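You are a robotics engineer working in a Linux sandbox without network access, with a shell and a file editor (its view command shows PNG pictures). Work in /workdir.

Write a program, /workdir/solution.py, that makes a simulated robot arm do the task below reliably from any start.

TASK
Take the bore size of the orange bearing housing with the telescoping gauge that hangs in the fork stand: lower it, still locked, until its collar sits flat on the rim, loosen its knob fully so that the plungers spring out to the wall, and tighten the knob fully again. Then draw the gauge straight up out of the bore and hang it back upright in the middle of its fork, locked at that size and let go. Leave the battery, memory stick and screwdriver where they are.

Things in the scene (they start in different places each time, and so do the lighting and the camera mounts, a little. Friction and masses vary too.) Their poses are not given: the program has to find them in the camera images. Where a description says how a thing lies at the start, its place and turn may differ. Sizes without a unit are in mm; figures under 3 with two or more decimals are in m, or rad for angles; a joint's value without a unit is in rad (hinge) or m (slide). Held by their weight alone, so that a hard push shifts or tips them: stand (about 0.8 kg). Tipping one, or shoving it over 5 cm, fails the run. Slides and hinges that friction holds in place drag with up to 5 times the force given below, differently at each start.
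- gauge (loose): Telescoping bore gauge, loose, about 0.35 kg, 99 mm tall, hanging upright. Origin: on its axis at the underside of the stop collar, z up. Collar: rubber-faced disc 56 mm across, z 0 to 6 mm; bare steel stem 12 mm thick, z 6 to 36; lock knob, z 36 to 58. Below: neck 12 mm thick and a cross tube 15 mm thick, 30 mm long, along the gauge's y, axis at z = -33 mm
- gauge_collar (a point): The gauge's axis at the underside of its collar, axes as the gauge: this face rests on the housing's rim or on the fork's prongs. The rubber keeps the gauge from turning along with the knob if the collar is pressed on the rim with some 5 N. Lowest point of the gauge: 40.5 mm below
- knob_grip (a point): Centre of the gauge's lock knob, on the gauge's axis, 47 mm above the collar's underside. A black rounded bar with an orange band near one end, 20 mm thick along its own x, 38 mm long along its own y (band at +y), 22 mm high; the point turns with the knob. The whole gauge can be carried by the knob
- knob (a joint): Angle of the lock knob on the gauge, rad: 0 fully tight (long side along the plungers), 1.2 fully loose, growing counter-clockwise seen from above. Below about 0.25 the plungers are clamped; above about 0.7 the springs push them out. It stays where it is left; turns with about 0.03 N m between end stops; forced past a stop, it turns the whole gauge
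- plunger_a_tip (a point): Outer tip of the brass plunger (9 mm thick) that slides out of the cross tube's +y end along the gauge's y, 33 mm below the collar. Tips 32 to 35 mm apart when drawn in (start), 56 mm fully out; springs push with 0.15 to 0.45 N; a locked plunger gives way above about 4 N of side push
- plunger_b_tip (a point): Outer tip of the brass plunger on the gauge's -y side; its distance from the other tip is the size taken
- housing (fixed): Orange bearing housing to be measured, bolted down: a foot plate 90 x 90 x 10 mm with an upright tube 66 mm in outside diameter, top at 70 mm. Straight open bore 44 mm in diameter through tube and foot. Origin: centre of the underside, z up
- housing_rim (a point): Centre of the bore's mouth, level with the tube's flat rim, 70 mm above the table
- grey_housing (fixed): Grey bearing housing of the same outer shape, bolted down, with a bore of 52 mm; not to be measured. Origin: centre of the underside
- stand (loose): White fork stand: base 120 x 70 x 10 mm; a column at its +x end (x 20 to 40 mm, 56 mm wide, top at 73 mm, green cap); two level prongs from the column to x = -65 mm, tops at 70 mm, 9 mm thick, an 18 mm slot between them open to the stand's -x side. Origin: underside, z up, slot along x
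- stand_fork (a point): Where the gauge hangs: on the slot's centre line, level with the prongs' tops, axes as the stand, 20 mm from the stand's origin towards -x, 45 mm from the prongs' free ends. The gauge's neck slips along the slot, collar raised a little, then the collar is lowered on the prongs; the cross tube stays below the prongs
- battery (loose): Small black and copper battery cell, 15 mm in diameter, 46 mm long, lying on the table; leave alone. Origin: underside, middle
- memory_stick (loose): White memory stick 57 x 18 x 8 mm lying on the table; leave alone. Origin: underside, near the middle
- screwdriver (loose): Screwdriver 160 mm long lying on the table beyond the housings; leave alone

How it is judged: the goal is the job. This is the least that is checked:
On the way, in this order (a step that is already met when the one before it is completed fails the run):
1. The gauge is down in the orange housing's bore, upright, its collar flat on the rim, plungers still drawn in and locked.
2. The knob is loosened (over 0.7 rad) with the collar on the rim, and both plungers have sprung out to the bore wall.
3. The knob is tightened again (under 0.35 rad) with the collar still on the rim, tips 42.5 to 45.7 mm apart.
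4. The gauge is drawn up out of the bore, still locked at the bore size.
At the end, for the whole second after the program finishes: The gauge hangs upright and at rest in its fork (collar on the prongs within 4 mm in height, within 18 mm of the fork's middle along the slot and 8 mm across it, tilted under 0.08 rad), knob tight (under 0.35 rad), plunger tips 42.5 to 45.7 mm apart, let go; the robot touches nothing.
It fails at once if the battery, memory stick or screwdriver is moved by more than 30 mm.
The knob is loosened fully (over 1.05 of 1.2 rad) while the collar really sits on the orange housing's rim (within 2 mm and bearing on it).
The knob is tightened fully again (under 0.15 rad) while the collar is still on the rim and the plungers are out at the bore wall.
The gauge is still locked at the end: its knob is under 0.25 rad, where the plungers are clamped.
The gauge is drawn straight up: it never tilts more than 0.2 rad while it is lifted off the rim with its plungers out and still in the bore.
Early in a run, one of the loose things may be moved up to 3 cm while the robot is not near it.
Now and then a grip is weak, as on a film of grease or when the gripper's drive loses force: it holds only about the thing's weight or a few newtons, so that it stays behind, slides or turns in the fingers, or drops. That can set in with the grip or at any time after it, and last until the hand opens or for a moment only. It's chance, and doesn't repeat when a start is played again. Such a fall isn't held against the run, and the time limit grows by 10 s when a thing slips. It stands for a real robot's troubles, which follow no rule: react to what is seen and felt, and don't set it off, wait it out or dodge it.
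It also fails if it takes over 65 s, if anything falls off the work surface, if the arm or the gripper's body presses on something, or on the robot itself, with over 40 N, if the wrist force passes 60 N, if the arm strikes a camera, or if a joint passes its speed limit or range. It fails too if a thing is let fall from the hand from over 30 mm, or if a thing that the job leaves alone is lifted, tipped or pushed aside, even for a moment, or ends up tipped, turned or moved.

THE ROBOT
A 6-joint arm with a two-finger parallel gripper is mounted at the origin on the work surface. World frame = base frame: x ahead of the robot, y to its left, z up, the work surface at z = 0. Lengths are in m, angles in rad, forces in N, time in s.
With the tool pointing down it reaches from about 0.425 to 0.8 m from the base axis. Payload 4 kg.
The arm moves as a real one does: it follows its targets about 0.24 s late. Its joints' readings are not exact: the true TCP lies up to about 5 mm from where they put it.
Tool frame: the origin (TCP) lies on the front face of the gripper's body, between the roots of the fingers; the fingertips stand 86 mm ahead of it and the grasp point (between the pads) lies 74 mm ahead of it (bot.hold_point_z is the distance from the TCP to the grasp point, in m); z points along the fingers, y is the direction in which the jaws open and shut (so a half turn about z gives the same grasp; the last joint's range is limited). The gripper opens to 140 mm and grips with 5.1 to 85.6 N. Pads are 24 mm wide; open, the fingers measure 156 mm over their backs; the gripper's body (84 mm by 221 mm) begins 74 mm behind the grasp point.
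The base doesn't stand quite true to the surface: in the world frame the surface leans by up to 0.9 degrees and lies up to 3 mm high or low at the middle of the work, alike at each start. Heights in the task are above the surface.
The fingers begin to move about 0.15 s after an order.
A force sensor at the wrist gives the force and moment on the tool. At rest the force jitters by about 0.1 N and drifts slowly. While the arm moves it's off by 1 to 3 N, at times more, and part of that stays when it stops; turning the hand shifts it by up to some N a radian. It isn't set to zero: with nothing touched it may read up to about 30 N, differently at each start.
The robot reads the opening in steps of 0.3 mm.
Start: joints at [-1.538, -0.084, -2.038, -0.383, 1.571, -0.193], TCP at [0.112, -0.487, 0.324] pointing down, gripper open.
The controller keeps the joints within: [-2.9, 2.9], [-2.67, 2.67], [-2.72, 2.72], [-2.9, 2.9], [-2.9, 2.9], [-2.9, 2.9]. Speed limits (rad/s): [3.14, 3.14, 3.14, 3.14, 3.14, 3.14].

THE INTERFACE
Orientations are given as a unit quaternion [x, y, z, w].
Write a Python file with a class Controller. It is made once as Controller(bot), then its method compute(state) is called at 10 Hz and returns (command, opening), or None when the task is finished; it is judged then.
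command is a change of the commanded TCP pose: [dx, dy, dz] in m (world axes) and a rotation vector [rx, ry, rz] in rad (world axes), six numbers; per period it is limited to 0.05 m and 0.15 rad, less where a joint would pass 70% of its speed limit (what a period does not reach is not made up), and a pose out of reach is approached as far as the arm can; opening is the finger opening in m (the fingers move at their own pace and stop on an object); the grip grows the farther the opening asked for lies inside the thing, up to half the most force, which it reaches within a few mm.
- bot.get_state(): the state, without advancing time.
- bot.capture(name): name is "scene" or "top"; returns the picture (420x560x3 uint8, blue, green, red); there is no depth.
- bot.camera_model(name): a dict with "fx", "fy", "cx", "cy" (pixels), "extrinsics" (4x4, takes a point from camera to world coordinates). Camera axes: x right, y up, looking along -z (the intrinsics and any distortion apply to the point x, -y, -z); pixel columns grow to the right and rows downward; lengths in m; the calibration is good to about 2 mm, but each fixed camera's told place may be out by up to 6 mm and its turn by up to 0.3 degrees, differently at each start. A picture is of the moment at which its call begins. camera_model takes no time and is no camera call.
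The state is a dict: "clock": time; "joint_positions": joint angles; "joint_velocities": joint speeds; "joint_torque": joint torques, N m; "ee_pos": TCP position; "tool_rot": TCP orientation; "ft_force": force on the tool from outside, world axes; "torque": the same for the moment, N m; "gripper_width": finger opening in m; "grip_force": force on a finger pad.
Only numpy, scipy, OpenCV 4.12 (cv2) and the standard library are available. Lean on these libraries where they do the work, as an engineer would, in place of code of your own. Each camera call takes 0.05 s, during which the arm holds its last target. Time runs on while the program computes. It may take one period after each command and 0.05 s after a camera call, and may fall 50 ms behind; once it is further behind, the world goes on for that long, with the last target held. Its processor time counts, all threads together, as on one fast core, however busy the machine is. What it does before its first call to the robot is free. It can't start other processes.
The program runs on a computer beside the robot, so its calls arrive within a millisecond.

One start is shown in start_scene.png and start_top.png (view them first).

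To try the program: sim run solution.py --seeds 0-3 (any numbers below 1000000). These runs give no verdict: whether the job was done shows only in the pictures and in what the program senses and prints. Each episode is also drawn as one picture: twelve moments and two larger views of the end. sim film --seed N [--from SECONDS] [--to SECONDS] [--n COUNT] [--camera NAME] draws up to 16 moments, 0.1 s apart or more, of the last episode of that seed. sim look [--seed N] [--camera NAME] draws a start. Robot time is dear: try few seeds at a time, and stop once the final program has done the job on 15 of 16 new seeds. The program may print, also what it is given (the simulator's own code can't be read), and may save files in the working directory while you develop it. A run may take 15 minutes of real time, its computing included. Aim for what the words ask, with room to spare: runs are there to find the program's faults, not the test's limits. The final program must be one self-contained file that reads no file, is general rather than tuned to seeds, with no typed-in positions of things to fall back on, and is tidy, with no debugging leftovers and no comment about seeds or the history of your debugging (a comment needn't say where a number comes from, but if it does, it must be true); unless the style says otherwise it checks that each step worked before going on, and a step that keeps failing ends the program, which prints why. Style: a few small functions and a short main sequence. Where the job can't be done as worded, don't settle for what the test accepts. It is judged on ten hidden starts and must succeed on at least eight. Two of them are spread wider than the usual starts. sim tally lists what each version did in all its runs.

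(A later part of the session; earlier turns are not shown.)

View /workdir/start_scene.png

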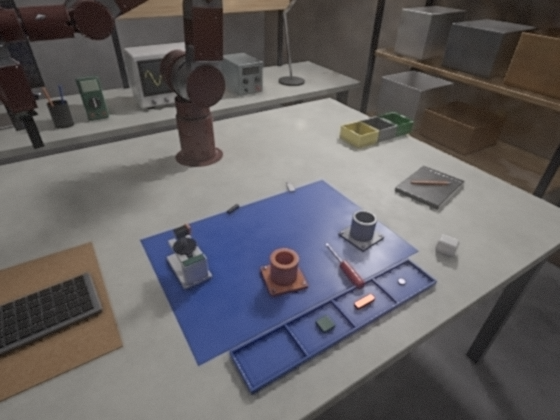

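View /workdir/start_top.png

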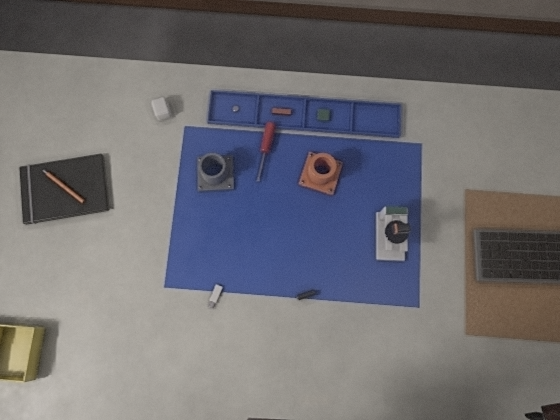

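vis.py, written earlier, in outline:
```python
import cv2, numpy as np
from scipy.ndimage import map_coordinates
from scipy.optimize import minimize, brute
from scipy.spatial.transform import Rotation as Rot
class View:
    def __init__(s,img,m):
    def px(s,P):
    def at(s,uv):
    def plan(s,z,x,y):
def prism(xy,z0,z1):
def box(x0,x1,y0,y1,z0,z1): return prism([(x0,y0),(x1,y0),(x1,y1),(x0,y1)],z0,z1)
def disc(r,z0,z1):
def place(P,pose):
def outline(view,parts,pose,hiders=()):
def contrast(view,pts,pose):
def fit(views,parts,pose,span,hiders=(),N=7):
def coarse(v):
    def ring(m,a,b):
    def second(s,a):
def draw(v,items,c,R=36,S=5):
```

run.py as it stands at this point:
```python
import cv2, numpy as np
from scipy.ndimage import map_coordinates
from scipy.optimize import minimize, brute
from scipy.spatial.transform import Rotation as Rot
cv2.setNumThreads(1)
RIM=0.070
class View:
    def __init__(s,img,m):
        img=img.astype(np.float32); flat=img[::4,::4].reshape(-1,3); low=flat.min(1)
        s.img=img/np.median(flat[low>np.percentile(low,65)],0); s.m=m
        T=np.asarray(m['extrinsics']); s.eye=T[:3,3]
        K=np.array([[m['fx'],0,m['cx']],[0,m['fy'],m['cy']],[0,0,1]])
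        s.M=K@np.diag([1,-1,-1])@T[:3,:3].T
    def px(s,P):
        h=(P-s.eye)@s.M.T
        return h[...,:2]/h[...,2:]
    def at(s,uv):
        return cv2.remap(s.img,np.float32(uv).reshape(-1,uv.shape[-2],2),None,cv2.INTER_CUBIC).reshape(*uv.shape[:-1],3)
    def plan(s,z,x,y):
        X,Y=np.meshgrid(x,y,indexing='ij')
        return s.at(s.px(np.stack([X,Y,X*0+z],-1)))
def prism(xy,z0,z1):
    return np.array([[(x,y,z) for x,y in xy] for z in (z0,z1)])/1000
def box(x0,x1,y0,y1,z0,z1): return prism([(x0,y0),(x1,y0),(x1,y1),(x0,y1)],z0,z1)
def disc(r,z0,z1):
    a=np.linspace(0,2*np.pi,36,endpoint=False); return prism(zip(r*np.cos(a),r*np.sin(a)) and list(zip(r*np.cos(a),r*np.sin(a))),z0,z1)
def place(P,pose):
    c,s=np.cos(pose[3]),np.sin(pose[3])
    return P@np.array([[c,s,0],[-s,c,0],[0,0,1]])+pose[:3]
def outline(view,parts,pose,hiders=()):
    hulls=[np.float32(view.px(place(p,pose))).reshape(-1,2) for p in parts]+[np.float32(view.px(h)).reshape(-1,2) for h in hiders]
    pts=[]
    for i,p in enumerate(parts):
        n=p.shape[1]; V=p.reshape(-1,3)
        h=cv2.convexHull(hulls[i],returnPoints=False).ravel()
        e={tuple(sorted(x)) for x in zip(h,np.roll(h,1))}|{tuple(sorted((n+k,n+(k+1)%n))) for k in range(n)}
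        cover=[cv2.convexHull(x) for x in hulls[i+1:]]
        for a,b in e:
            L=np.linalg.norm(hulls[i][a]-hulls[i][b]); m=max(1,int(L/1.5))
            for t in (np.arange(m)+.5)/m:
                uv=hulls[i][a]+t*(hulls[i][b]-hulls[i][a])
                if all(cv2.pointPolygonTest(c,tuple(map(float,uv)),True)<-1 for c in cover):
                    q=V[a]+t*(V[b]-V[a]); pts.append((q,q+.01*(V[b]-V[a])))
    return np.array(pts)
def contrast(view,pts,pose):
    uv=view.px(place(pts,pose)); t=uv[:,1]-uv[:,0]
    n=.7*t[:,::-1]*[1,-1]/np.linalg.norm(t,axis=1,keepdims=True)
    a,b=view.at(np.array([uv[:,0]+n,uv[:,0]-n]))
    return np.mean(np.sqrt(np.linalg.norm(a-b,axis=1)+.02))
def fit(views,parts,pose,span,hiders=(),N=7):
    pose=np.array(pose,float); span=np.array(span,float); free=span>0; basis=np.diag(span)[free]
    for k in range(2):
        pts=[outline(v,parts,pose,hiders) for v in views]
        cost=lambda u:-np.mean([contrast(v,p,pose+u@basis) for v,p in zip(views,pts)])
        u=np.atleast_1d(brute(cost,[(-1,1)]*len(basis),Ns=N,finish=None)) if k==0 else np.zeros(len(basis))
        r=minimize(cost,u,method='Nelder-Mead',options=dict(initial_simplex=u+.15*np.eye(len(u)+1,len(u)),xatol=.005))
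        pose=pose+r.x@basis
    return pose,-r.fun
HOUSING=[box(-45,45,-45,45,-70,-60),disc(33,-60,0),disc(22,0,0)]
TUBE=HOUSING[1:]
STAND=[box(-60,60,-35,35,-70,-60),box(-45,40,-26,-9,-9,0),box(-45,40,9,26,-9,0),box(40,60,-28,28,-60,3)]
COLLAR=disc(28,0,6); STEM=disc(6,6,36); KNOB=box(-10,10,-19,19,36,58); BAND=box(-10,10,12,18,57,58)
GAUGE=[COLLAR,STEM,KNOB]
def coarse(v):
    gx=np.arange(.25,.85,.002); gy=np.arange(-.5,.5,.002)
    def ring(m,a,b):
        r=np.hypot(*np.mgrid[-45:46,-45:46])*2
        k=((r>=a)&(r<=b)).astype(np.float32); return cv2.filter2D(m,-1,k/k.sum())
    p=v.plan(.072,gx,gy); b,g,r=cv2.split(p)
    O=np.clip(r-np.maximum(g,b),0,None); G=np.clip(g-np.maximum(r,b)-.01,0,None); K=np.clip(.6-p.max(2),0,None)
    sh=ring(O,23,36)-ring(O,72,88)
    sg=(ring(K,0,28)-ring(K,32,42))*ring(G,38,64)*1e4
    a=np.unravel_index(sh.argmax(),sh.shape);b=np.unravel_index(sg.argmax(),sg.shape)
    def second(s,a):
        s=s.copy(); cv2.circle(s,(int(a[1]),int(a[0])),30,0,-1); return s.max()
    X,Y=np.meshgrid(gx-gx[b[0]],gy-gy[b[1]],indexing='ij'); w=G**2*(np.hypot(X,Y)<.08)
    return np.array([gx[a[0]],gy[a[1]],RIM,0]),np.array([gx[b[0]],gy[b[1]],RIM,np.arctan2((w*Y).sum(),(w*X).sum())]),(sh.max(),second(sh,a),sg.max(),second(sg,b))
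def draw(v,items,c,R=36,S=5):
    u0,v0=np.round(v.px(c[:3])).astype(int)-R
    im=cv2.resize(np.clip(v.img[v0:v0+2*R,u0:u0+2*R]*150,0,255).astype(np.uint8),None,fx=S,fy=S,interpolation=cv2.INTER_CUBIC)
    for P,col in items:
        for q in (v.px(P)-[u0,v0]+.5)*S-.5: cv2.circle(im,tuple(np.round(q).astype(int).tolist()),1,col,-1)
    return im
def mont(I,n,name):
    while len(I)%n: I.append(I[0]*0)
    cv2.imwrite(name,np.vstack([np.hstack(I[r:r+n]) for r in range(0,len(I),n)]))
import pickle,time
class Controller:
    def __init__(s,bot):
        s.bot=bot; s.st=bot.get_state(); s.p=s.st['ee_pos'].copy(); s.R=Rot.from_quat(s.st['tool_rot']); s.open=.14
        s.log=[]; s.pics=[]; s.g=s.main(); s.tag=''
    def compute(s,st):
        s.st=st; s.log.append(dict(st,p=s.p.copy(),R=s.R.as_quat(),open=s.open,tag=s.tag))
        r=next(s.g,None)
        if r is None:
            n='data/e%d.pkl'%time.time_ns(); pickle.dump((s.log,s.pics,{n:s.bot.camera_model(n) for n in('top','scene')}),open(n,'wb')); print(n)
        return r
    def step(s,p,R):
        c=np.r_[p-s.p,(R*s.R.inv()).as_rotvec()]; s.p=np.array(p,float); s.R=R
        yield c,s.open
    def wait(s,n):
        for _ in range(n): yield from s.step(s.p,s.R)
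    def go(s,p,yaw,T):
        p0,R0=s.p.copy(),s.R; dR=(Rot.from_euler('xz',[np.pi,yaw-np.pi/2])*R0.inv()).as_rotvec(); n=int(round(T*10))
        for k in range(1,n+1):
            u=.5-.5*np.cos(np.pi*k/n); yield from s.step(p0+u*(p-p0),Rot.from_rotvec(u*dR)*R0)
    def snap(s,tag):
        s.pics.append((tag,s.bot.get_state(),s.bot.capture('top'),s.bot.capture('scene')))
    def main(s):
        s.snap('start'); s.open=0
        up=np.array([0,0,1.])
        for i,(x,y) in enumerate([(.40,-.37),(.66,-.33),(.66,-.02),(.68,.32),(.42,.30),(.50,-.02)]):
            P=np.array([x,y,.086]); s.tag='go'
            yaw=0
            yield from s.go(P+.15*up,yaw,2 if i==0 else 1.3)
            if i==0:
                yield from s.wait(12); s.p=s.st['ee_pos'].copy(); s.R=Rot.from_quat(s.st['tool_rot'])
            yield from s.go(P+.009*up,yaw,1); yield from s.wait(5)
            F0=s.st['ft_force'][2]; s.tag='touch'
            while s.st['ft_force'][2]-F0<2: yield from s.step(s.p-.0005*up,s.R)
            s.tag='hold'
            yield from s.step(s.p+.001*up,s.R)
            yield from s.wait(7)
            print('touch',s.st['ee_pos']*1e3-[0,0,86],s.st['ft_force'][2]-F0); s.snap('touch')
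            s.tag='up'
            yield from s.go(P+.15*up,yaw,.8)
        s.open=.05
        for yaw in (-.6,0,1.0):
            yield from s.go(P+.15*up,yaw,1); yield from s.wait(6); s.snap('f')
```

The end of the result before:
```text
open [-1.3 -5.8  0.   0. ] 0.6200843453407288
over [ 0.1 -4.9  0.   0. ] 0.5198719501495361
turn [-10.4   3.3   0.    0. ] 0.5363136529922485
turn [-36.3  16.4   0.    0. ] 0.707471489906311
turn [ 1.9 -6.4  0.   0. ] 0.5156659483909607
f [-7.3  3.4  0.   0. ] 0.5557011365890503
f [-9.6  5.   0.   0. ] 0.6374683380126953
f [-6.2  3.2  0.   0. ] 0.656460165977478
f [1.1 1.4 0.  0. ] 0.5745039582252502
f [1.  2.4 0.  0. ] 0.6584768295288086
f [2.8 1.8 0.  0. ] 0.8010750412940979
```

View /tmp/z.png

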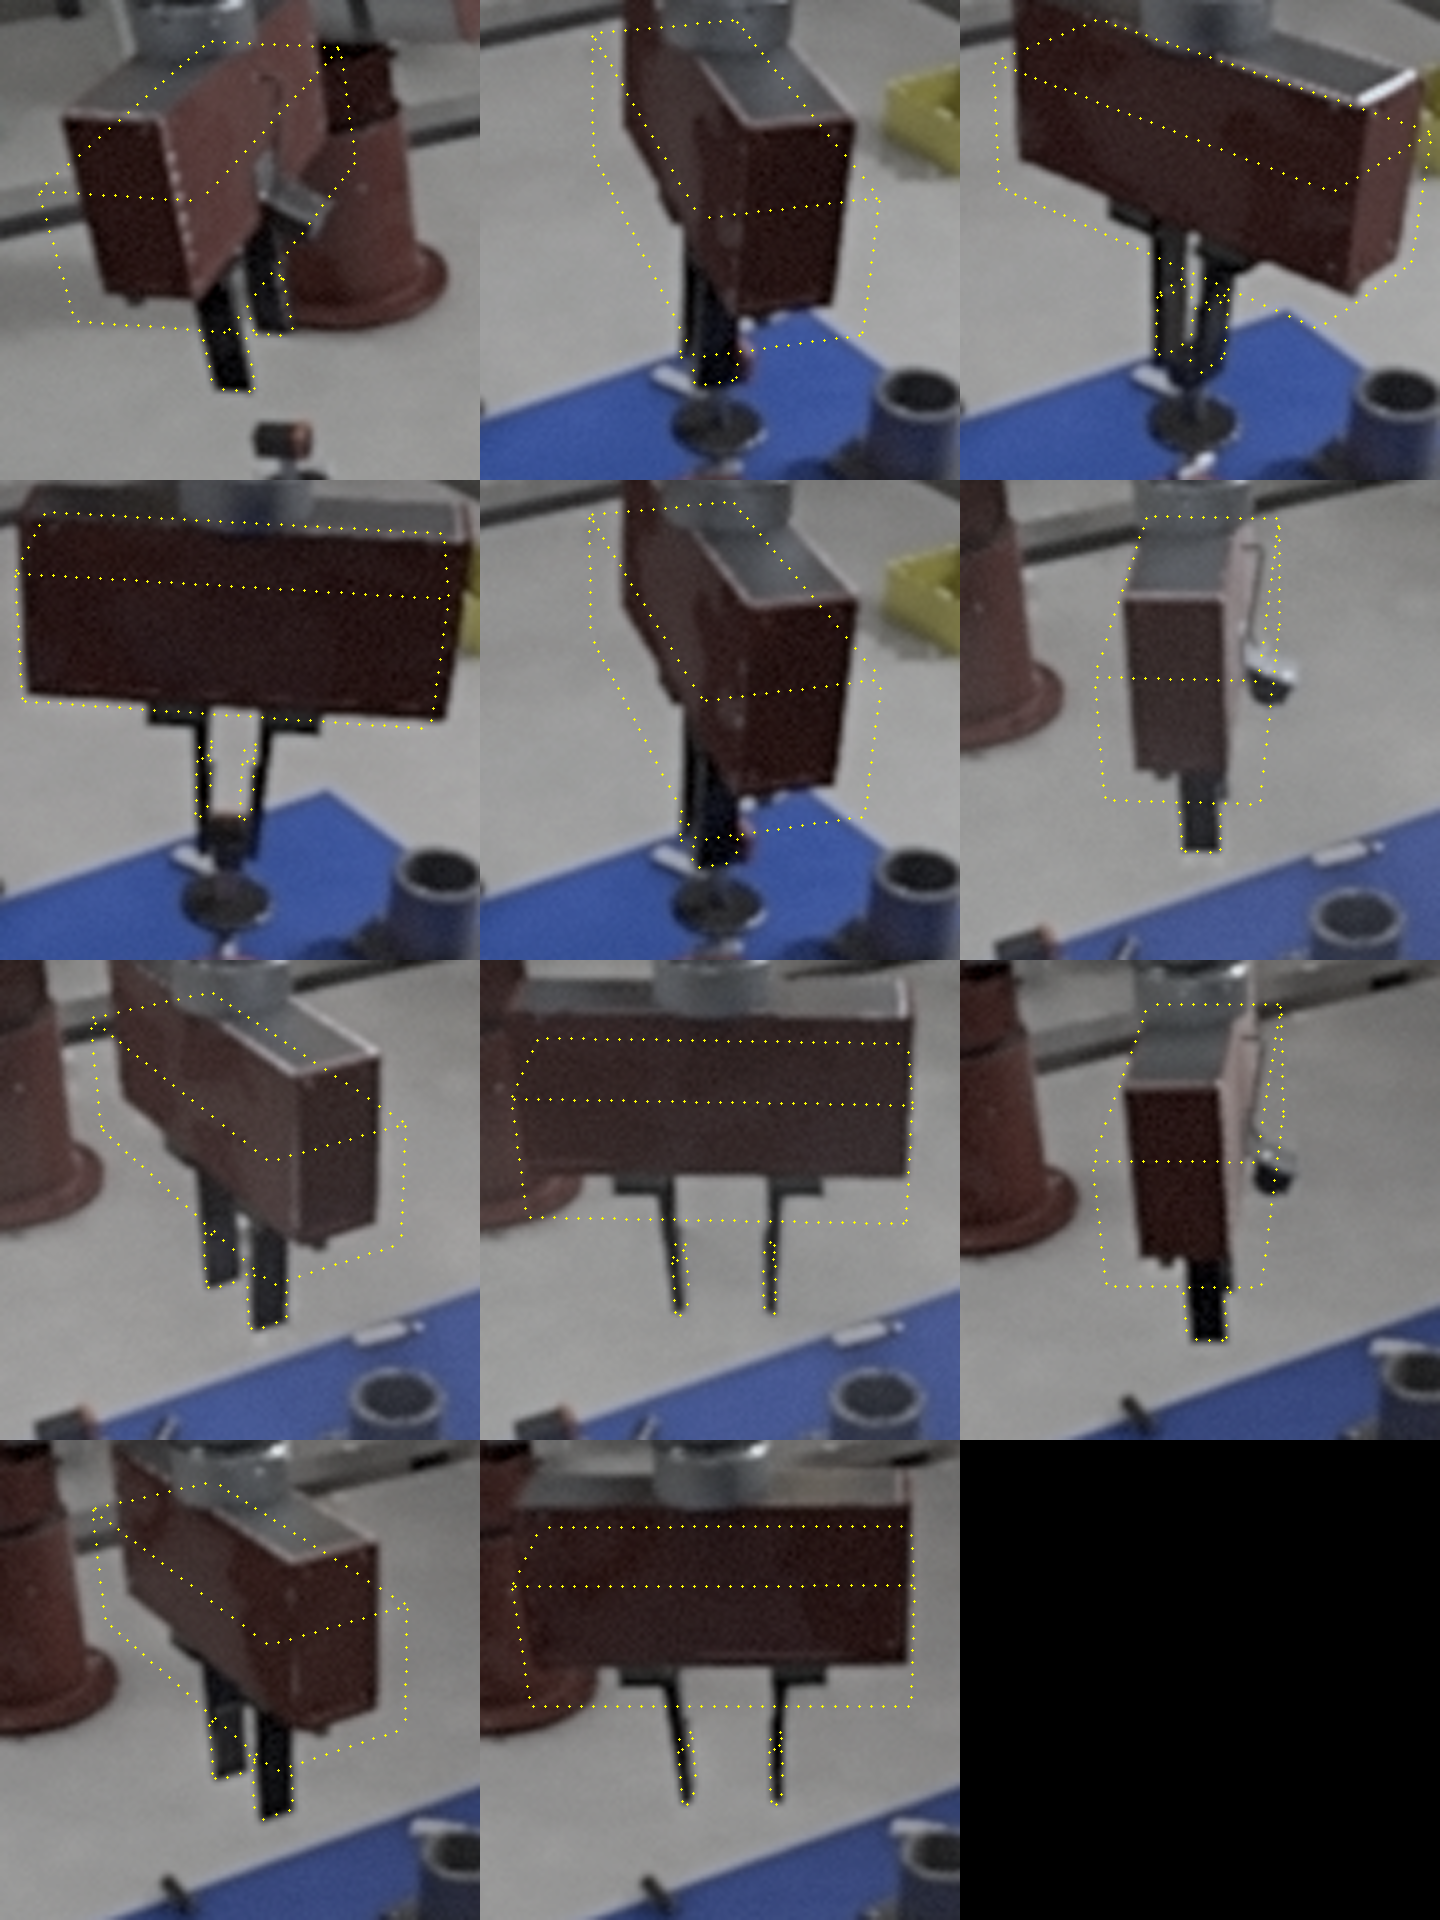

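```bash
cd /workdir; cat > /tmp/t5.py <<'E'
import sys,glob,pickle; sys.path.insert(0,'/workdir')
from vis import *
np.set_printoptions(precision=1,suppress=True,linewidth=220)
def fingers(w,t=6): 
    return [box(a,a+t,-12,12,0,35) for a in (-w/2-t,w/2)]
fs=sorted(glob.glob('data/e*.pkl'))
S=[]
for k,f in enumerate(fs):
  log,pics,M=pickle.load(open(f,'rb'))
  for tag,st,t,s in pics:
    if tag not in('f','open','closed','turn','over'): continue
    v=View(s,M['scene']); R=Rot.from_quat(st['tool_rot'])
    Rm=R.as_matrix()
    p=np.r_[st['ee_pos']+R.apply([0,0,.086])+[0,0,.005],np.arctan2(Rm[1,0],Rm[0,0])+np.pi/2]
    if k: S.append((k,v,p,fingers(st['gripper_width']*1e3)))
sh={}
for k in (1,2):
    L=[x for x in S if x[0]==k]
    r=brute(lambda u:-sum(contrast(v,outline(v,F,p+[*u,0,0]),p+[*u,0,0]) for _,v,p,F in L),[(-.012,.006),(-.002,.008)],Ns=13)
    sh[k]=r; print(r*1e3)
def cost(b): 
    return -sum(contrast(v,outline(v,[box(*b)],p+[*sh[k],0,0]),p+[*sh[k],0,0]) for k,v,p,F in S)
b=np.array([-108,108,-25,25,95,190.])
for it in range(3):
    for j in range(6):
        g=b[j]+np.arange(-12,12.1,.5); c=[cost(np.where(np.arange(6)==j,x,b)) for x in g]; b[j]=g[np.argmin(c)]
    print(b,cost(b))
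I=[]
for k,f in enumerate(fs):
  log,pics,M=pickle.load(open(f,'rb'))
  for tag,st,t,s in pics:
    if tag not in('f','open','turn','over'): continue
    v=View(s,M['scene']); R=Rot.from_quat(st['tool_rot']).as_matrix()
    p=np.r_[st['ee_pos']-[0,0,.081],np.arctan2(R[1,0],R[0,0])+np.pi/2]
    F=fingers(st['gripper_width']*1e3)+[box(*b)]
    q,c=fit([v],F,p,[.02,.02,0,0],N=17); print(tag,(q-p)*1e3,c)
    I.append(draw(v,[(place(outline(v,F,q)[::2,0],q),(0,255,255))],p+[0,0,.08,0],R=60,S=4))
mont(I,3,'/tmp/z.png')
E
python3 /tmp/t5.py
```

View /tmp/z.png

```text
[-9.2  4.7]
[1.6 2.3]
[-110.5  108.5  -25.    24.   103.   199.5] -3.194775
[-111.5  109.   -25.    24.5  103.   199.5] -3.2068198
[-111.   109.   -25.    24.5  103.   199.5] -3.2085876
open [ 0.5 -3.8  0.   0. ] 0.5310973525047302
over [ 0.8 -3.6  0.   0. ] 0.6282250881195068
turn [-0.5 -3.1  0.   0. ] 0.6048713326454163
turn [-0.5 -3.1  0.   0. ] 0.6244081854820251
turn [ 0.4 -3.7  0.   0. ] 0.6227455735206604
f [-11.    5.2   0.    0. ] 0.5562896132469177
f [-10.4   5.5   0.    0. ] 0.6086562871932983
f [-11.5   6.6   0.    0. ] 0.5539779663085938
f [3.3 1.9 0.  0. ] 0.5688459873199463
f [3.6 0.3 0.  0. ] 0.5864537358283997
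f [3.7 1.  0.  0. ] 0.5789549946784973
```

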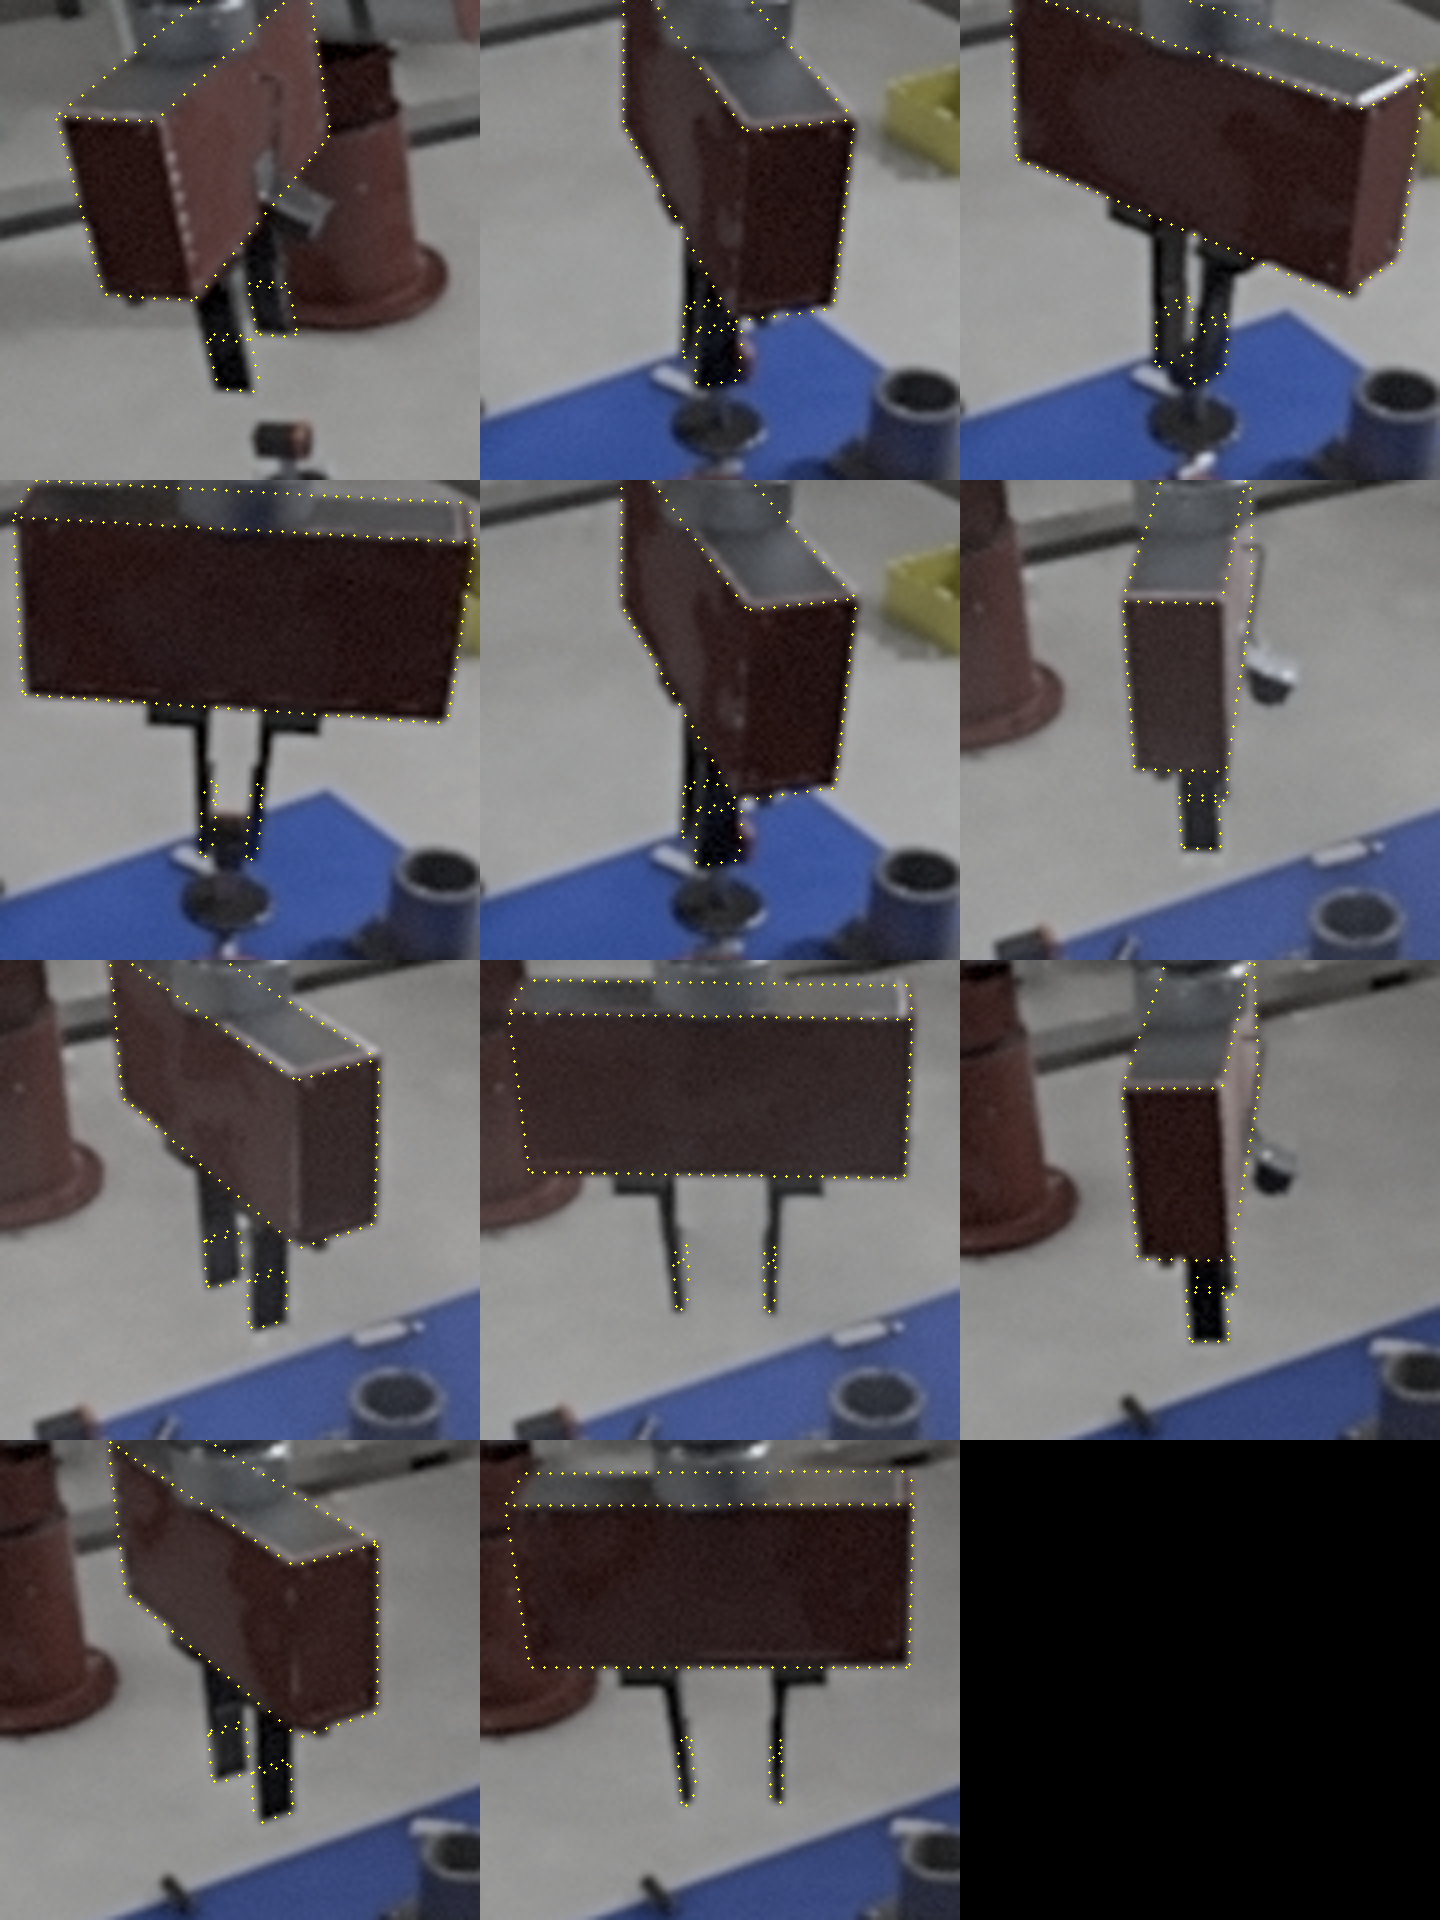

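```bash
cd /workdir; cat > solution.py <<'E'
"""Take the orange housing's bore size with the telescoping gauge and hang the gauge back.

Things are found by laying their edges over the pictures. The hand is found the same way
in the scene camera, which ties that camera to the arm. Heights and the knob's stops are felt.
A pose is [x, y, z, yaw] in m and rad, with z above the work surface.
"""
import cv2
import numpy as np
from scipy.optimize import brute, minimize
from scipy.spatial.transform import Rotation

cv2.setNumThreads(1)

PERIOD = 0.1
SURFACE_Z = -0.005      # the work surface in the arm's readings, measured by touching it
LEVEL = 0.070           # height of the rim and of the prongs
GRIP_HEIGHT = 0.045     # grasp point above the collar's underside
TUBE_DEPTH = 0.0405     # lowest point of the gauge below the collar
CARRY = 0.065           # collar above LEVEL while carried
SLOT_LIFT = 0.008       # collar above the prongs while in the slot
SLOT_EXIT = 0.060       # from the fork's middle to where the cross tube clears the prongs
JAWS_OPEN = 0.046
KNOB_TRAVEL = 1.2
PRESS = 14.0            # collar on the rim while the knob is turned, N
UP = np.array([0.0, 0.0, 1.0, 0.0])
TURN = np.array([0.0, 0.0, 0.0, 1.0])


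class Failure(Exception):
    """The job cannot go on."""


class Setback(Exception):
    """A step did not work; the gauge is resting or gone, so the hand may open and try again."""


# ---- Shapes: upright prisms, given in mm; later parts of a list hide earlier ones ----

def prism(corners, z0, z1):
    return np.array([[(x, y, z) for x, y in corners] for z in (z0, z1)]) / 1000


def box(x0, x1, y0, y1, z0, z1):
    return prism([(x0, y0), (x1, y0), (x1, y1), (x0, y1)], z0, z1)


def disc(radius, z0, z1):
    angles = np.linspace(0, 2 * np.pi, 36, endpoint=False)
    return prism(radius * np.c_[np.cos(angles), np.sin(angles)], z0, z1)


HOUSING = [disc(33, -60, 0), disc(22, 0, 0)]
STAND = [box(-60, 60, -35, 35, -70, -60), box(-45, 40, -26, -9, -9, 0),
         box(-45, 40, 9, 26, -9, 0), box(40, 60, -28, 28, -60, 3)]
COLLAR = disc(28, 0, 6)
STEM = disc(6, 6, 36)
KNOB = box(-10, 10, -19, 19, 36, 58)
BAND = box(-10, 10, 12, 18, 58, 58)


def hand_shape(width):
    """Fingertips and gripper shell about the arm's pose."""
    gap, tip = 500 * width, 1000 * GRIP_HEIGHT - 12
    return [box(-gap - 6, -gap, -12, 12, tip, tip + 35), box(gap, gap + 6, -12, 12, tip, tip + 35),
            box(-110, 110, -25, 25, tip + 103, tip + 200)]


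def place(points, pose):
    c, s = np.cos(pose[3]), np.sin(pose[3])
    return points @ np.array([[c, s, 0], [-s, c, 0], [0, 0, 1]]) + pose[:3]


def along(pose, distance):
    """The pose moved along its own x."""
    return pose + distance * np.array([np.cos(pose[3]), np.sin(pose[3]), 0, 0])


# ---- Seeing ----

class View:
    """A white-balanced picture with its camera."""

    def __init__(self, bot, name):
        image, model = np.float32(bot.capture(name)), bot.camera_model(name)
        colours = image[::4, ::4].reshape(-1, 3)
        bright = colours.min(axis=1) > np.percentile(colours.min(axis=1), 65)
        self.image = image / np.median(colours[bright], axis=0)
        frame = np.array(model["extrinsics"])
        lens = np.array([[model["fx"], 0, model["cx"]], [0, model["fy"], model["cy"]], [0, 0, 1]])
        self.eye = frame[:3, 3]
        self.matrix = lens @ np.diag([1, -1, -1]) @ frame[:3, :3].T

    def pixel(self, points):
        rays = (points - self.eye) @ self.matrix.T
        return rays[..., :2] / rays[..., 2:]

    def locate(self, pixel, yaw):
        """The pose at LEVEL that is seen at this pixel."""
        ray = np.linalg.solve(self.matrix, [*pixel, 1])
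        return np.r_[self.eye + ray * (LEVEL - self.eye[2]) / ray[2], yaw]

    def colour(self, pixels):
        return cv2.remap(self.image, np.float32(pixels), None, cv2.INTER_CUBIC)

    def crosswise(self, pose, reach):
        """Two pose steps of this length, square to the line of sight."""
        ray = pose[:3] - self.eye
        sideways = np.cross(ray, [0, 0, 1])
        return [np.r_[reach * v / np.linalg.norm(v), 0] for v in (sideways, np.cross(sideways, ray))]


def outline(view, parts, pose, hiders):
    """Pairs of close points on the parts' visible silhouettes and top edges."""
    solids = [place(part, pose) for part in parts] + list(hiders)
    corners = [np.float32(view.pixel(solid)).reshape(-1, 2) for solid in solids]
    pairs = []
    for i, part in enumerate(parts):
        n, points, seen = part.shape[1], part.reshape(-1, 3), corners[i]
        hull = cv2.convexHull(seen, returnPoints=False).ravel()
        top = np.arange(n, 2 * n)
        covers = [cv2.convexHull(c) for c in corners[i + 1:]]
        for a, b in {tuple(sorted(e)) for loop in (hull, top) for e in zip(loop, np.roll(loop, 1))}:
            count = max(1, int(np.linalg.norm(seen[b] - seen[a]) / 1.5))
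            for t in (np.arange(count) + 0.5) / count:
                pixel = (seen[a] + t * (seen[b] - seen[a])).tolist()
                if all(cv2.pointPolygonTest(cover, pixel, True) < -1 for cover in covers):
                    pairs.append([points[a] + u * (points[b] - points[a]) for u in (t, t + 0.01)])
    if not pairs:
        raise Failure("a thing to be looked at is hidden from the camera")
    return np.array(pairs)


def contrast(view, pairs, pose):
    """How strongly the colour changes across an outline at this pose."""
    here, ahead = view.pixel(place(pairs, pose)).transpose(1, 0, 2)
    normal = (ahead - here)[:, ::-1] * [1, -1]
    normal *= 0.7 / np.linalg.norm(normal, axis=1, keepdims=True)
    inside, outside = view.colour([here + normal, here - normal])
    return np.mean(np.sqrt(np.linalg.norm(inside - outside, axis=1) + 0.02))


def fit(view, parts, pose, steps, hiders=(), grid=9):
    """The pose, within about +-steps of the given one, at which the parts' edges show best."""
    steps, count = np.array(steps), len(steps)
    pairs = outline(view, parts, pose, hiders)

    def cost(u):
        return -contrast(view, pairs, pose + u @ steps)

    start = np.atleast_1d(brute(cost, [(-1, 1)] * count, Ns=grid, finish=None))
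    pairs = outline(view, parts, pose + start @ steps, hiders)
    simplex = start + np.eye(count + 1, count) / grid
    best = minimize(cost, start, method="Nelder-Mead", options={"initial_simplex": simplex, "xatol": 0.003})
    return pose + best.x @ steps


def level(reach):
    return [[reach, 0, 0, 0], [0, reach, 0, 0]]


def spot_things(top):
    """Rough poses of the rim, the gauge and the fork, by colour, on a 2 mm plan of the bench."""
    x, y = np.mgrid[0.25:0.85:0.002, -0.5:0.5:0.002]
    plan = top.colour(top.pixel(np.dstack([x, y, np.full_like(x, LEVEL)])))
    b, g, r = cv2.split(plan)
    orange = np.maximum(r - np.maximum(g, b), 0)
    green = np.maximum(g - np.maximum(r, b) - 0.01, 0)
    dark = np.maximum(0.6 - plan.max(axis=2), 0)
    radius = np.hypot(*np.mgrid[-90:91:2, -90:91:2])

    def ring(feature, inner, outer):
        kernel = np.float32((radius >= inner) & (radius <= outer))
        return cv2.filter2D(feature, -1, kernel / kernel.sum())

    def peak(score, least, name):
        if score.max() < least:
            raise Failure(f"the {name} is not in the top picture")
        return np.array([x.flat[score.argmax()], y.flat[score.argmax()], LEVEL, 0])

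    rim = peak(ring(orange, 23, 36) - ring(orange, 72, 88), 0.1, "orange housing")
    gauge = peak((ring(dark, 0, 28) - ring(dark, 32, 42)) * ring(green, 30, 75), 3e-5, "gauge in its stand")
    weights = green ** 2 * (np.hypot(x - gauge[0], y - gauge[1]) < 0.09)
    cap = np.array([np.average(x, weights=weights), np.average(y, weights=weights)])
    gauge[3] = np.arctan2(cap[1] - gauge[1], cap[0] - gauge[0])
    return rim, gauge, along(np.r_[cap, gauge[2:]], -0.05)


def find_collar(view, pose, steps, hand=(), grid=9):
    return fit(view, [COLLAR], pose, steps, [place(STEM, pose), place(KNOB, pose), *hand], grid)


class Survey:
    """Yaws of the gauge and the fork, and where they and the rim lie in the scene picture."""

    def __init__(self, bot):
        top, side = View(bot, "top"), View(bot, "scene")
        rim, gauge, fork = spot_things(top)
        rim = fit(top, HOUSING, rim, level(0.012), grid=13)
        gauge = find_collar(top, gauge, level(0.006))
        gauge[3] = fit(top, [BAND], gauge, [*level(0.0007), 0.6 * TURN])[3]
        gauge_parts = [place(part, gauge) for part in (COLLAR, STEM, KNOB)]
        fork = fit(top, STAND, fork, [*level(0.006), 0.15 * TURN], gauge_parts, grid=7)
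        both = [place(part, fork) for part in STAND] + gauge_parts
        shift = fit(side, both, np.zeros(4), level(0.024), grid=21)
        self.rough_gauge, self.fork_yaw = gauge + shift / 3, fork[3]
        gauge = find_collar(side, gauge + shift, level(0.003))
        self.gauge = side.pixel(gauge[:3])
        self.fork = side.pixel((fork + shift)[:3])
        self.rim = side.pixel(fit(side, HOUSING, rim + shift, level(0.016), grid=15)[:3])


def sight(arm):
    """A scene view corrected so that it shows the hand where the arm says it is, and the hand's solids."""
    view, pose, parts = View(arm.bot, "scene"), arm.pose, hand_shape(arm.width)
    seen = fit(view, parts, pose, view.crosswise(pose + 0.15 * UP, 0.016), grid=15)
    view.eye = view.eye - (seen - pose)[:3]
    return view, [place(part, pose) for part in parts]


# ---- Moving and feeling: generators that yield one command per period ----

class Arm:
    """Tool-down motion. The arm's pose is that of a gauge held in the middle of the pads."""

    def __init__(self, bot):
        self.bot, self.state = bot, bot.get_state()
        self.target, self.opening = self.pose, JAWS_OPEN
        self.zero = np.zeros(4)
        self.holding = False

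    @property
    def pose(self):
        _, jaws, fingers = Rotation.from_quat(self.state["tool_rot"]).as_matrix().T
        point = self.state["ee_pos"] + fingers * (self.bot.hold_point_z + GRIP_HEIGHT)
        return np.r_[point, np.arctan2(-jaws[1], -jaws[0])] - SURFACE_Z * UP

    @property
    def width(self):
        return self.state["gripper_width"]

    @property
    def load(self):
        """Force and moment about z since the last tare."""
        return np.r_[self.state["ft_force"], self.state["torque"][2]] - self.zero

    def step(self, change=np.zeros(4)):
        self.target = self.target + change
        yield np.r_[change[:3], 0, 0, change[3]], self.opening
        if self.holding and self.width < 0.015:
            raise Setback("the gauge slipped out of the fingers")

    def wait(self, seconds):
        """Hold still; returns the mean load."""
        loads = []
        for _ in range(round(seconds / PERIOD)):
            yield from self.step()
            loads.append(self.load)
        return np.mean(loads, axis=0)

    def tare(self):
        self.zero = self.zero + (yield from self.wait(0.2))

    def move(self, goal, speed=0.1, swing=False):
        """Smooth move, straight or swinging round the base, at about this mean speed."""
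        start = self.target
        seconds = 0.3 + max(np.linalg.norm((goal - start)[:3]) / speed, abs(goal[3] - start[3]) / 1.0)
        for u in (1 - np.cos(np.linspace(0, np.pi, round(seconds / PERIOD) + 1)[1:])) / 2:
            point = start + u * (goal - start)
            if swing:
                point[:2] *= ((1 - u) * np.hypot(*start[:2]) + u * np.hypot(*goal[:2])) / np.hypot(*point[:2])
            yield from self.step(point - self.target)

    def settle(self):
        """Come to rest in free space, and take over any offset between target and reading."""
        yield from self.wait(0.3)
        for _ in range(10):
            before = self.pose
            yield from self.step()
            if np.linalg.norm((self.pose - before) * [1, 1, 1, 0.05]) < 0.0003:
                break
        if np.linalg.norm((self.pose - self.target) * [1, 1, 1, 0.03]) > 0.0015:
            self.target = self.pose

    def feel(self, goal, speed, limit):
        """Move straight until the force passes the limit; returns whether it did."""
        count = int(np.linalg.norm((goal - self.target)[:3]) / (speed * PERIOD)) + 1
        change = (goal - self.target) / count
        for _ in range(count):
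            yield from self.step(change)
            if np.linalg.norm(self.load[:3]) > limit:
                yield from self.step((self.pose - self.target) * [1, 1, 1, 0])
                return True
        return False

    def comply(self, push, turn=0.0):
        """One period of easing towards this downward push and no side force."""
        error = self.load[:3] - [0, 0, push]
        yield from self.step(np.r_[np.clip(1e-5 * error, -0.0004, 0.0004), turn])

    def bear(self, push):
        """Ease to this downward push; returns whether it was reached."""
        for _ in range(25):
            if abs(self.load[2] - push) < 2 and np.linalg.norm(self.load[:2]) < 3:
                return True
            yield from self.comply(push)
        return False


# ---- The steps ----

def grasp(arm, gauge):
    """Grip the knob of the resting gauge."""
    yield from arm.move(gauge + 0.026 * UP, speed=0.05)
    yield from arm.move(gauge, speed=0.05)
    yield from arm.settle()
    yield from arm.tare()
    for arm.opening in np.arange(0.036, 0.012, -0.003):
        yield from arm.step()
    arm.opening = 0.0
    yield from arm.wait(0.3)
    if not 0.018 < arm.width < 0.023 or arm.state["grip_force"] < 25:
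        raise Setback("no firm grip on the knob")
    arm.holding = True


def release(arm):
    arm.holding, arm.opening = False, JAWS_OPEN
    yield from arm.wait(0.5)
    yield from arm.move(np.r_[arm.target[:2], max(LEVEL + 0.04, arm.target[2]), arm.target[3]])
    yield from arm.settle()


def sight_held(arm):
    """A corrected view, and the held collar's pose less the arm's."""
    view, hand = sight(arm)
    sideways = view.crosswise(arm.pose, 0.005)[0]
    collar = find_collar(view, arm.pose - 0.008 * UP, [sideways, 0.012 * UP], hand, grid=13)
    return view, collar - arm.pose


def set_down(arm, seat):
    """Lower the collar gently on its support, expected at this arm pose."""
    if (yield from arm.feel(seat + 0.002 * UP, 0.015, 3.0)):
        return True
    return (yield from arm.feel(seat - 0.006 * UP, 0.003, 2.5))


def job(arm):
    survey = Survey(arm.bot)
    yield from arm.move(survey.rough_gauge + 0.04 * UP, speed=0.25, swing=True)
    yield from arm.settle()
    view, hand = sight(arm)
    gauge = find_collar(view, view.locate(survey.gauge, survey.rough_gauge[3]), level(0.006), hand)
    print('moved', view.pixel(gauge[:3]) - survey.gauge, 'corr', (gauge - survey.rough_gauge)*1e3)
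    fork = view.locate(survey.fork, survey.fork_yaw)
    rim = view.locate(survey.rim, 0)
    arm.tag='grasp'
    yield from grasp(arm, gauge - 0.04 * TURN)
    arm.tag='lift'
    yield from arm.move(arm.target + SLOT_LIFT * UP, speed=0.02)
    yield from arm.settle()
    print('lift', arm.load, sight_held(arm)[1]*1e3, (fork-gauge)*1e3)
    exit_ = along(fork, -SLOT_EXIT)
    arm.tag='out'
    yield from arm.move(exit_ + SLOT_LIFT * UP, speed=0.05)
    yield from arm.wait(0.2)
    yield from arm.move(exit_ + CARRY * UP)
    rim[3] = np.arctan2(rim[1], rim[0]) - np.arcsin(0.1 / np.hypot(*rim[:2]))
    arm.tag='over'
    yield from arm.move(rim + CARRY * UP, speed=0.22, swing=True)
    yield from arm.settle()
    view, off = sight_held(arm)
    rim2 = view.locate(survey.rim, rim[3])
    print('hover', off*1e3, (rim2-rim)*1e3, rim[3], arm.state['joint_positions'][0])
    yield from arm.tare()
    seat = rim2 - off * [1, 1, 0, 0]
    arm.tag='mouth'
    yield from arm.move(seat + (TUBE_DEPTH + 0.002) * UP, speed=0.04)
    print((yield from arm.feel(seat + 0.031 * UP, 0.007, 3.0)))
    arm.tag='down'
    print((yield from set_down(arm, seat)))
    arm.tag='bear'
    print((yield from arm.bear(5)))
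    view, hand = sight(arm)
    rim3 = view.locate(survey.rim, rim[3])
    collar = find_collar(view, rim3, level(0.005), hand)
    print('seat', (arm.pose - seat)*1e3, 'collar-rim', (collar - rim3)*1e3, 'collar-hand', (collar-arm.pose)*1e3)
    if PROBE:
        arm.tag='probe'
        home=arm.pose
        yield from arm.move(home + 0.003*UP)
        yield from arm.settle(); yield from arm.tare()
        c=[]
        for s in (1,-1):
            yield from arm.move(along(home + 0.003*UP, s*.004))
            yield from arm.feel(along(home + 0.003*UP, s*.014), .002, 1.2)
            c.append((arm.pose-home)@along(home*[0,0,0,1],1)*1e3 - home[3]*(arm.pose-home)[3]*1e3)
        print('probe', c, np.mean(c), 'vision', (rim3-collar)[:2]@[np.cos(home[3]),np.sin(home[3])]*1e3)
        yield from arm.move(along(home + 0.003*UP, np.mean(c)/1e3))
        yield from arm.settle(); yield from arm.tare()
        yield from set_down(arm, arm.target-0.003*UP)
    arm.tag='press'
    print((yield from arm.bear(PRESS)))
    for s in (1, -1):
        arm.tag='turn%d'%s
        for k in range(14): yield from arm.comply(PRESS, s*0.08)
        for k in range(8 if s>0 else 10): yield from arm.comply(PRESS, s*0.03)
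        for k in range(4): yield from arm.comply(PRESS)
    arm.tag='ease'
    print((yield from arm.bear(3)))
    arm.tag='draw'
    top = arm.target * [1, 1, 0, 1] + (LEVEL + CARRY) * UP
    yield from arm.move(arm.target + 0.04 * UP, speed=0.02)
    yield from arm.move(top)
    yield from arm.settle()
    print('drawn', sight_held(arm)[1]*1e3)
    arm.tag='back'
    yield from arm.move(exit_ + CARRY * UP, speed=0.22, swing=True)
    yield from arm.settle()
    view, off = sight_held(arm)
    fork2 = view.locate(survey.fork, survey.fork_yaw)
    fork3 = fit(view, STAND, fork2, level(0.006))
    print('entry', off*1e3, (fork2-fork)*1e3, (fork3-fork)*1e3)
    yield from arm.tare()
    arm.tag='in'
    yield from arm.move(exit_ + SLOT_LIFT * UP, speed=0.06)
    print((yield from arm.feel(fork + SLOT_LIFT * UP, 0.03, 3.0)))
    arm.tag='hang'
    print((yield from set_down(arm, fork)))
    yield from arm.bear(3)
    print('hung', (arm.pose-fork)*1e3)
    yield from release(arm)
    view, hand = sight(arm)
    print('end', (find_collar(view, fork, level(0.006), hand)-fork)*1e3)

PROBE = True

class Controller:
    def __init__(self, bot):
        self.arm = Arm(bot)
        self.commands = job(self.arm)

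    def compute(self, state):
        self.arm.state = state
        try:
            return next(self.commands, None)
        except (Failure, Setback) as why:
            print(f"Stopped: {why}.")
            return None
E
cat > devtail.py <<'E'

# ---- development logging ----
import pickle, time
np.set_printoptions(precision=2, suppress=True, linewidth=200)
_fit = fit; _C = Controller; _V = View.__init__; FITS = []; VIEWS = []
def fit(view, parts, pose, steps, hiders=(), grid=9):
    r = _fit(view, parts, pose, steps, hiders, grid)
    pr = outline(view, parts, r, hiders)
    FITS.append((view.k, view.pixel(place(pr[:, 0], r)), r, contrast(view, pr, r), view.eye.copy()))
    return r
def _vi(self, bot, name):
    _V(self, bot, name); self.k = len(VIEWS)
    VIEWS.append(dict(name=name, image=self.image.astype(np.float16), eye=self.eye.copy(), matrix=self.matrix, state=bot.get_state()))
View.__init__ = _vi
class Controller(_C):
    def __init__(s, bot):
        super().__init__(bot); s.log = []
    def compute(s, st):
        a = s.arm; a.state = st
        g = s.commands; names = []
        while g is not None and hasattr(g, 'gi_code'):
            names.append(g.gi_code.co_name); g = g.gi_yieldfrom
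        s.log.append(dict(st, pose=a.pose, target=a.target.copy(), load=a.load, open=a.opening, tag=getattr(a, 'tag', '') + '/'.join(n for n in names[1:] if n != 'step')))
        r = None
        try:
            r = super().compute(st)
        finally:
            if r is None or st['clock'] > 64.8 and not hasattr(s, 'saved'):
                s.saved = 1
                n = 'data/r%d.pkl' % time.time_ns(); pickle.dump((s.log, VIEWS, FITS), open(n, 'wb')); print(n)
        return r
E
cat > dev.sh <<'E'
cat solution.py devtail.py $2 > run.py; sim run run.py --seeds $1
E
cat > show.py <<'E'
import sys,glob,pickle,cv2,numpy as np
f=sys.argv[1]
log,views,fits=pickle.load(open(f,'rb'))
I=[]
for k,v in enumerate(views):
    F=[x for x in fits if x[0]==k]
    groups=[[x] for x in F if k<2 and x[2][:3].any()] if k<2 else [F]
    for G in groups:
        if not G: continue
        P=np.vstack([x[1] for x in G]); c=G[-1][1].mean(0); R=32; S=5
        u0,v0=np.round(c).astype(int)-R
        im=cv2.resize(np.clip(np.float32(v['image'][max(v0,0):v0+2*R,max(u0,0):u0+2*R])*160,0,255).astype(np.uint8),(2*R*S,)*2,interpolation=cv2.INTER_CUBIC)
        for q in (P-[u0,v0]+.5)*S-.5: im[np.clip(int(round(q[1])),0,319),np.clip(int(round(q[0])),0,319)]=(0,255,255)
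        cv2.putText(im,'%.1f '%v['state']['clock']+' '.join('%.2f'%x[3] for x in G),(3,14),0,.45,(0,255,0))
        I.append(im)
while len(I)%5: I.append(I[0]*0)
cv2.imwrite('/tmp/z.png',np.vstack([np.hstack(I[r:r+5]) for r in range(0,len(I),5)]))
if len(sys.argv)>2:
  for l in log:
    if not float(sys.argv[2])<=l['clock']<=float(sys.argv[3]): continue
    fm=lambda a,w,p:' '.join('%*.*f'%(w,p,x) for x in a)
    print('%5.2f %-16s'%(l['clock'],l['tag'][:16]),fm(l['target']*1e3,6,1),'|',fm((l['pose']-l['target'])*1e3,5,2),'|',fm(l['load'][:3],5,1),'%4.0f'%(l['load'][3]*1e3),'| %.1f %.0f'%(l['gripper_width']*1e3,l['grip_force']))
E
sh dev.sh 1,7
```

```text
seed 1: ran (52.23 s, 0.58 s of it while the program computed)
  peaks (forces smoothed over 0.04 s; joint_speed as a share of its limit): {'wrist_N': 22.64, 'joint_speed': 0.41}
  printed:
    moved [0.03 0.1 ] corr [ 3.68 -4.4   0.    0.  ]
    lift [ 0.03 -0.14 -4.08 -0.  ] [ 0.07  0.44 -2.08  0.  ] [  5.61   0.81   0.   -36.1 ]
    hover [ 0.5   1.07 -2.75  0.  ] [ 1.03 -1.81  0.    0.  ] -0.3712663174616111 -0.3638630424159303
    False
    True
    True
    seat [ 0.55  0.27 -0.14  0.18] collar-rim [ 4.84 -2.53  0.    0.  ] collar-hand [ 5.03 -2.03  0.14 -0.18]
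    probe [np.float64(2.894137880938339), np.float64(-13.461575478696869)] -5.283718798879265 vision -5.427335602623655
    False
    False
    drawn [ 0.25  0.54 -3.24  0.  ]
    entry [ 0.22  1.79 -5.52  0.  ] [0.29 0.1  0.   0.  ] [0.32 0.13 0.   0.  ]
    False
    True
    hung [ 0.64  0.04 -0.4   0.33]
    end [3.8  0.72 0.   0.  ]
    data/r1799216917972078257.pkl
seed 7: ran (53.01 s, 0.46 s of it while the program computed)
  peaks (forces smoothed over 0.04 s; joint_speed as a share of its limit): {'wrist_N': 18.66, 'joint_speed': 0.26}
  printed:
    moved [-0.02  0.12] corr [ 2.19 -1.4  -0.    0.  ]
    lift [ 0.03 -0.29 -3.31 -0.01] [ 0.43  1.72 -3.94  0.  ] [   3.96   -0.18    0.   -347.22]
    hover [ 1.51  2.18 -1.62  0.  ] [-0.53  1.29  0.    0.  ] -0.23730292904243916 -0.23056266103528425
    False
    True
    True
    seat [0.61 0.31 0.67 0.54] collar-rim [ 3.16 -1.14  0.    0.  ] collar-hand [ 4.51 -0.01 -0.67 -0.54]
    probe [np.float64(6.149769418615608), np.float64(-11.330332068934844)] -2.590281325159618 vision -3.3339028793868657
    False
    False
    drawn [ 1.33  1.94 -1.56  0.  ]
    entry [ 0.25  1.02 -2.51  0.  ] [-1.7  -0.32  0.    0.  ] [-0.89 -0.97  0.    0.  ]
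    False
    True
    hung [ 0.54  0.18 -0.26  0.13]
    end [5.66 0.5  0.   0.  ]
    data/r1799216917675989505.pkl
seed 1 drawn, picture: /workdir/pics/film_21_1.png
seed 7 drawn, picture: /workdir/pics/film_21_7.png
2 run
```

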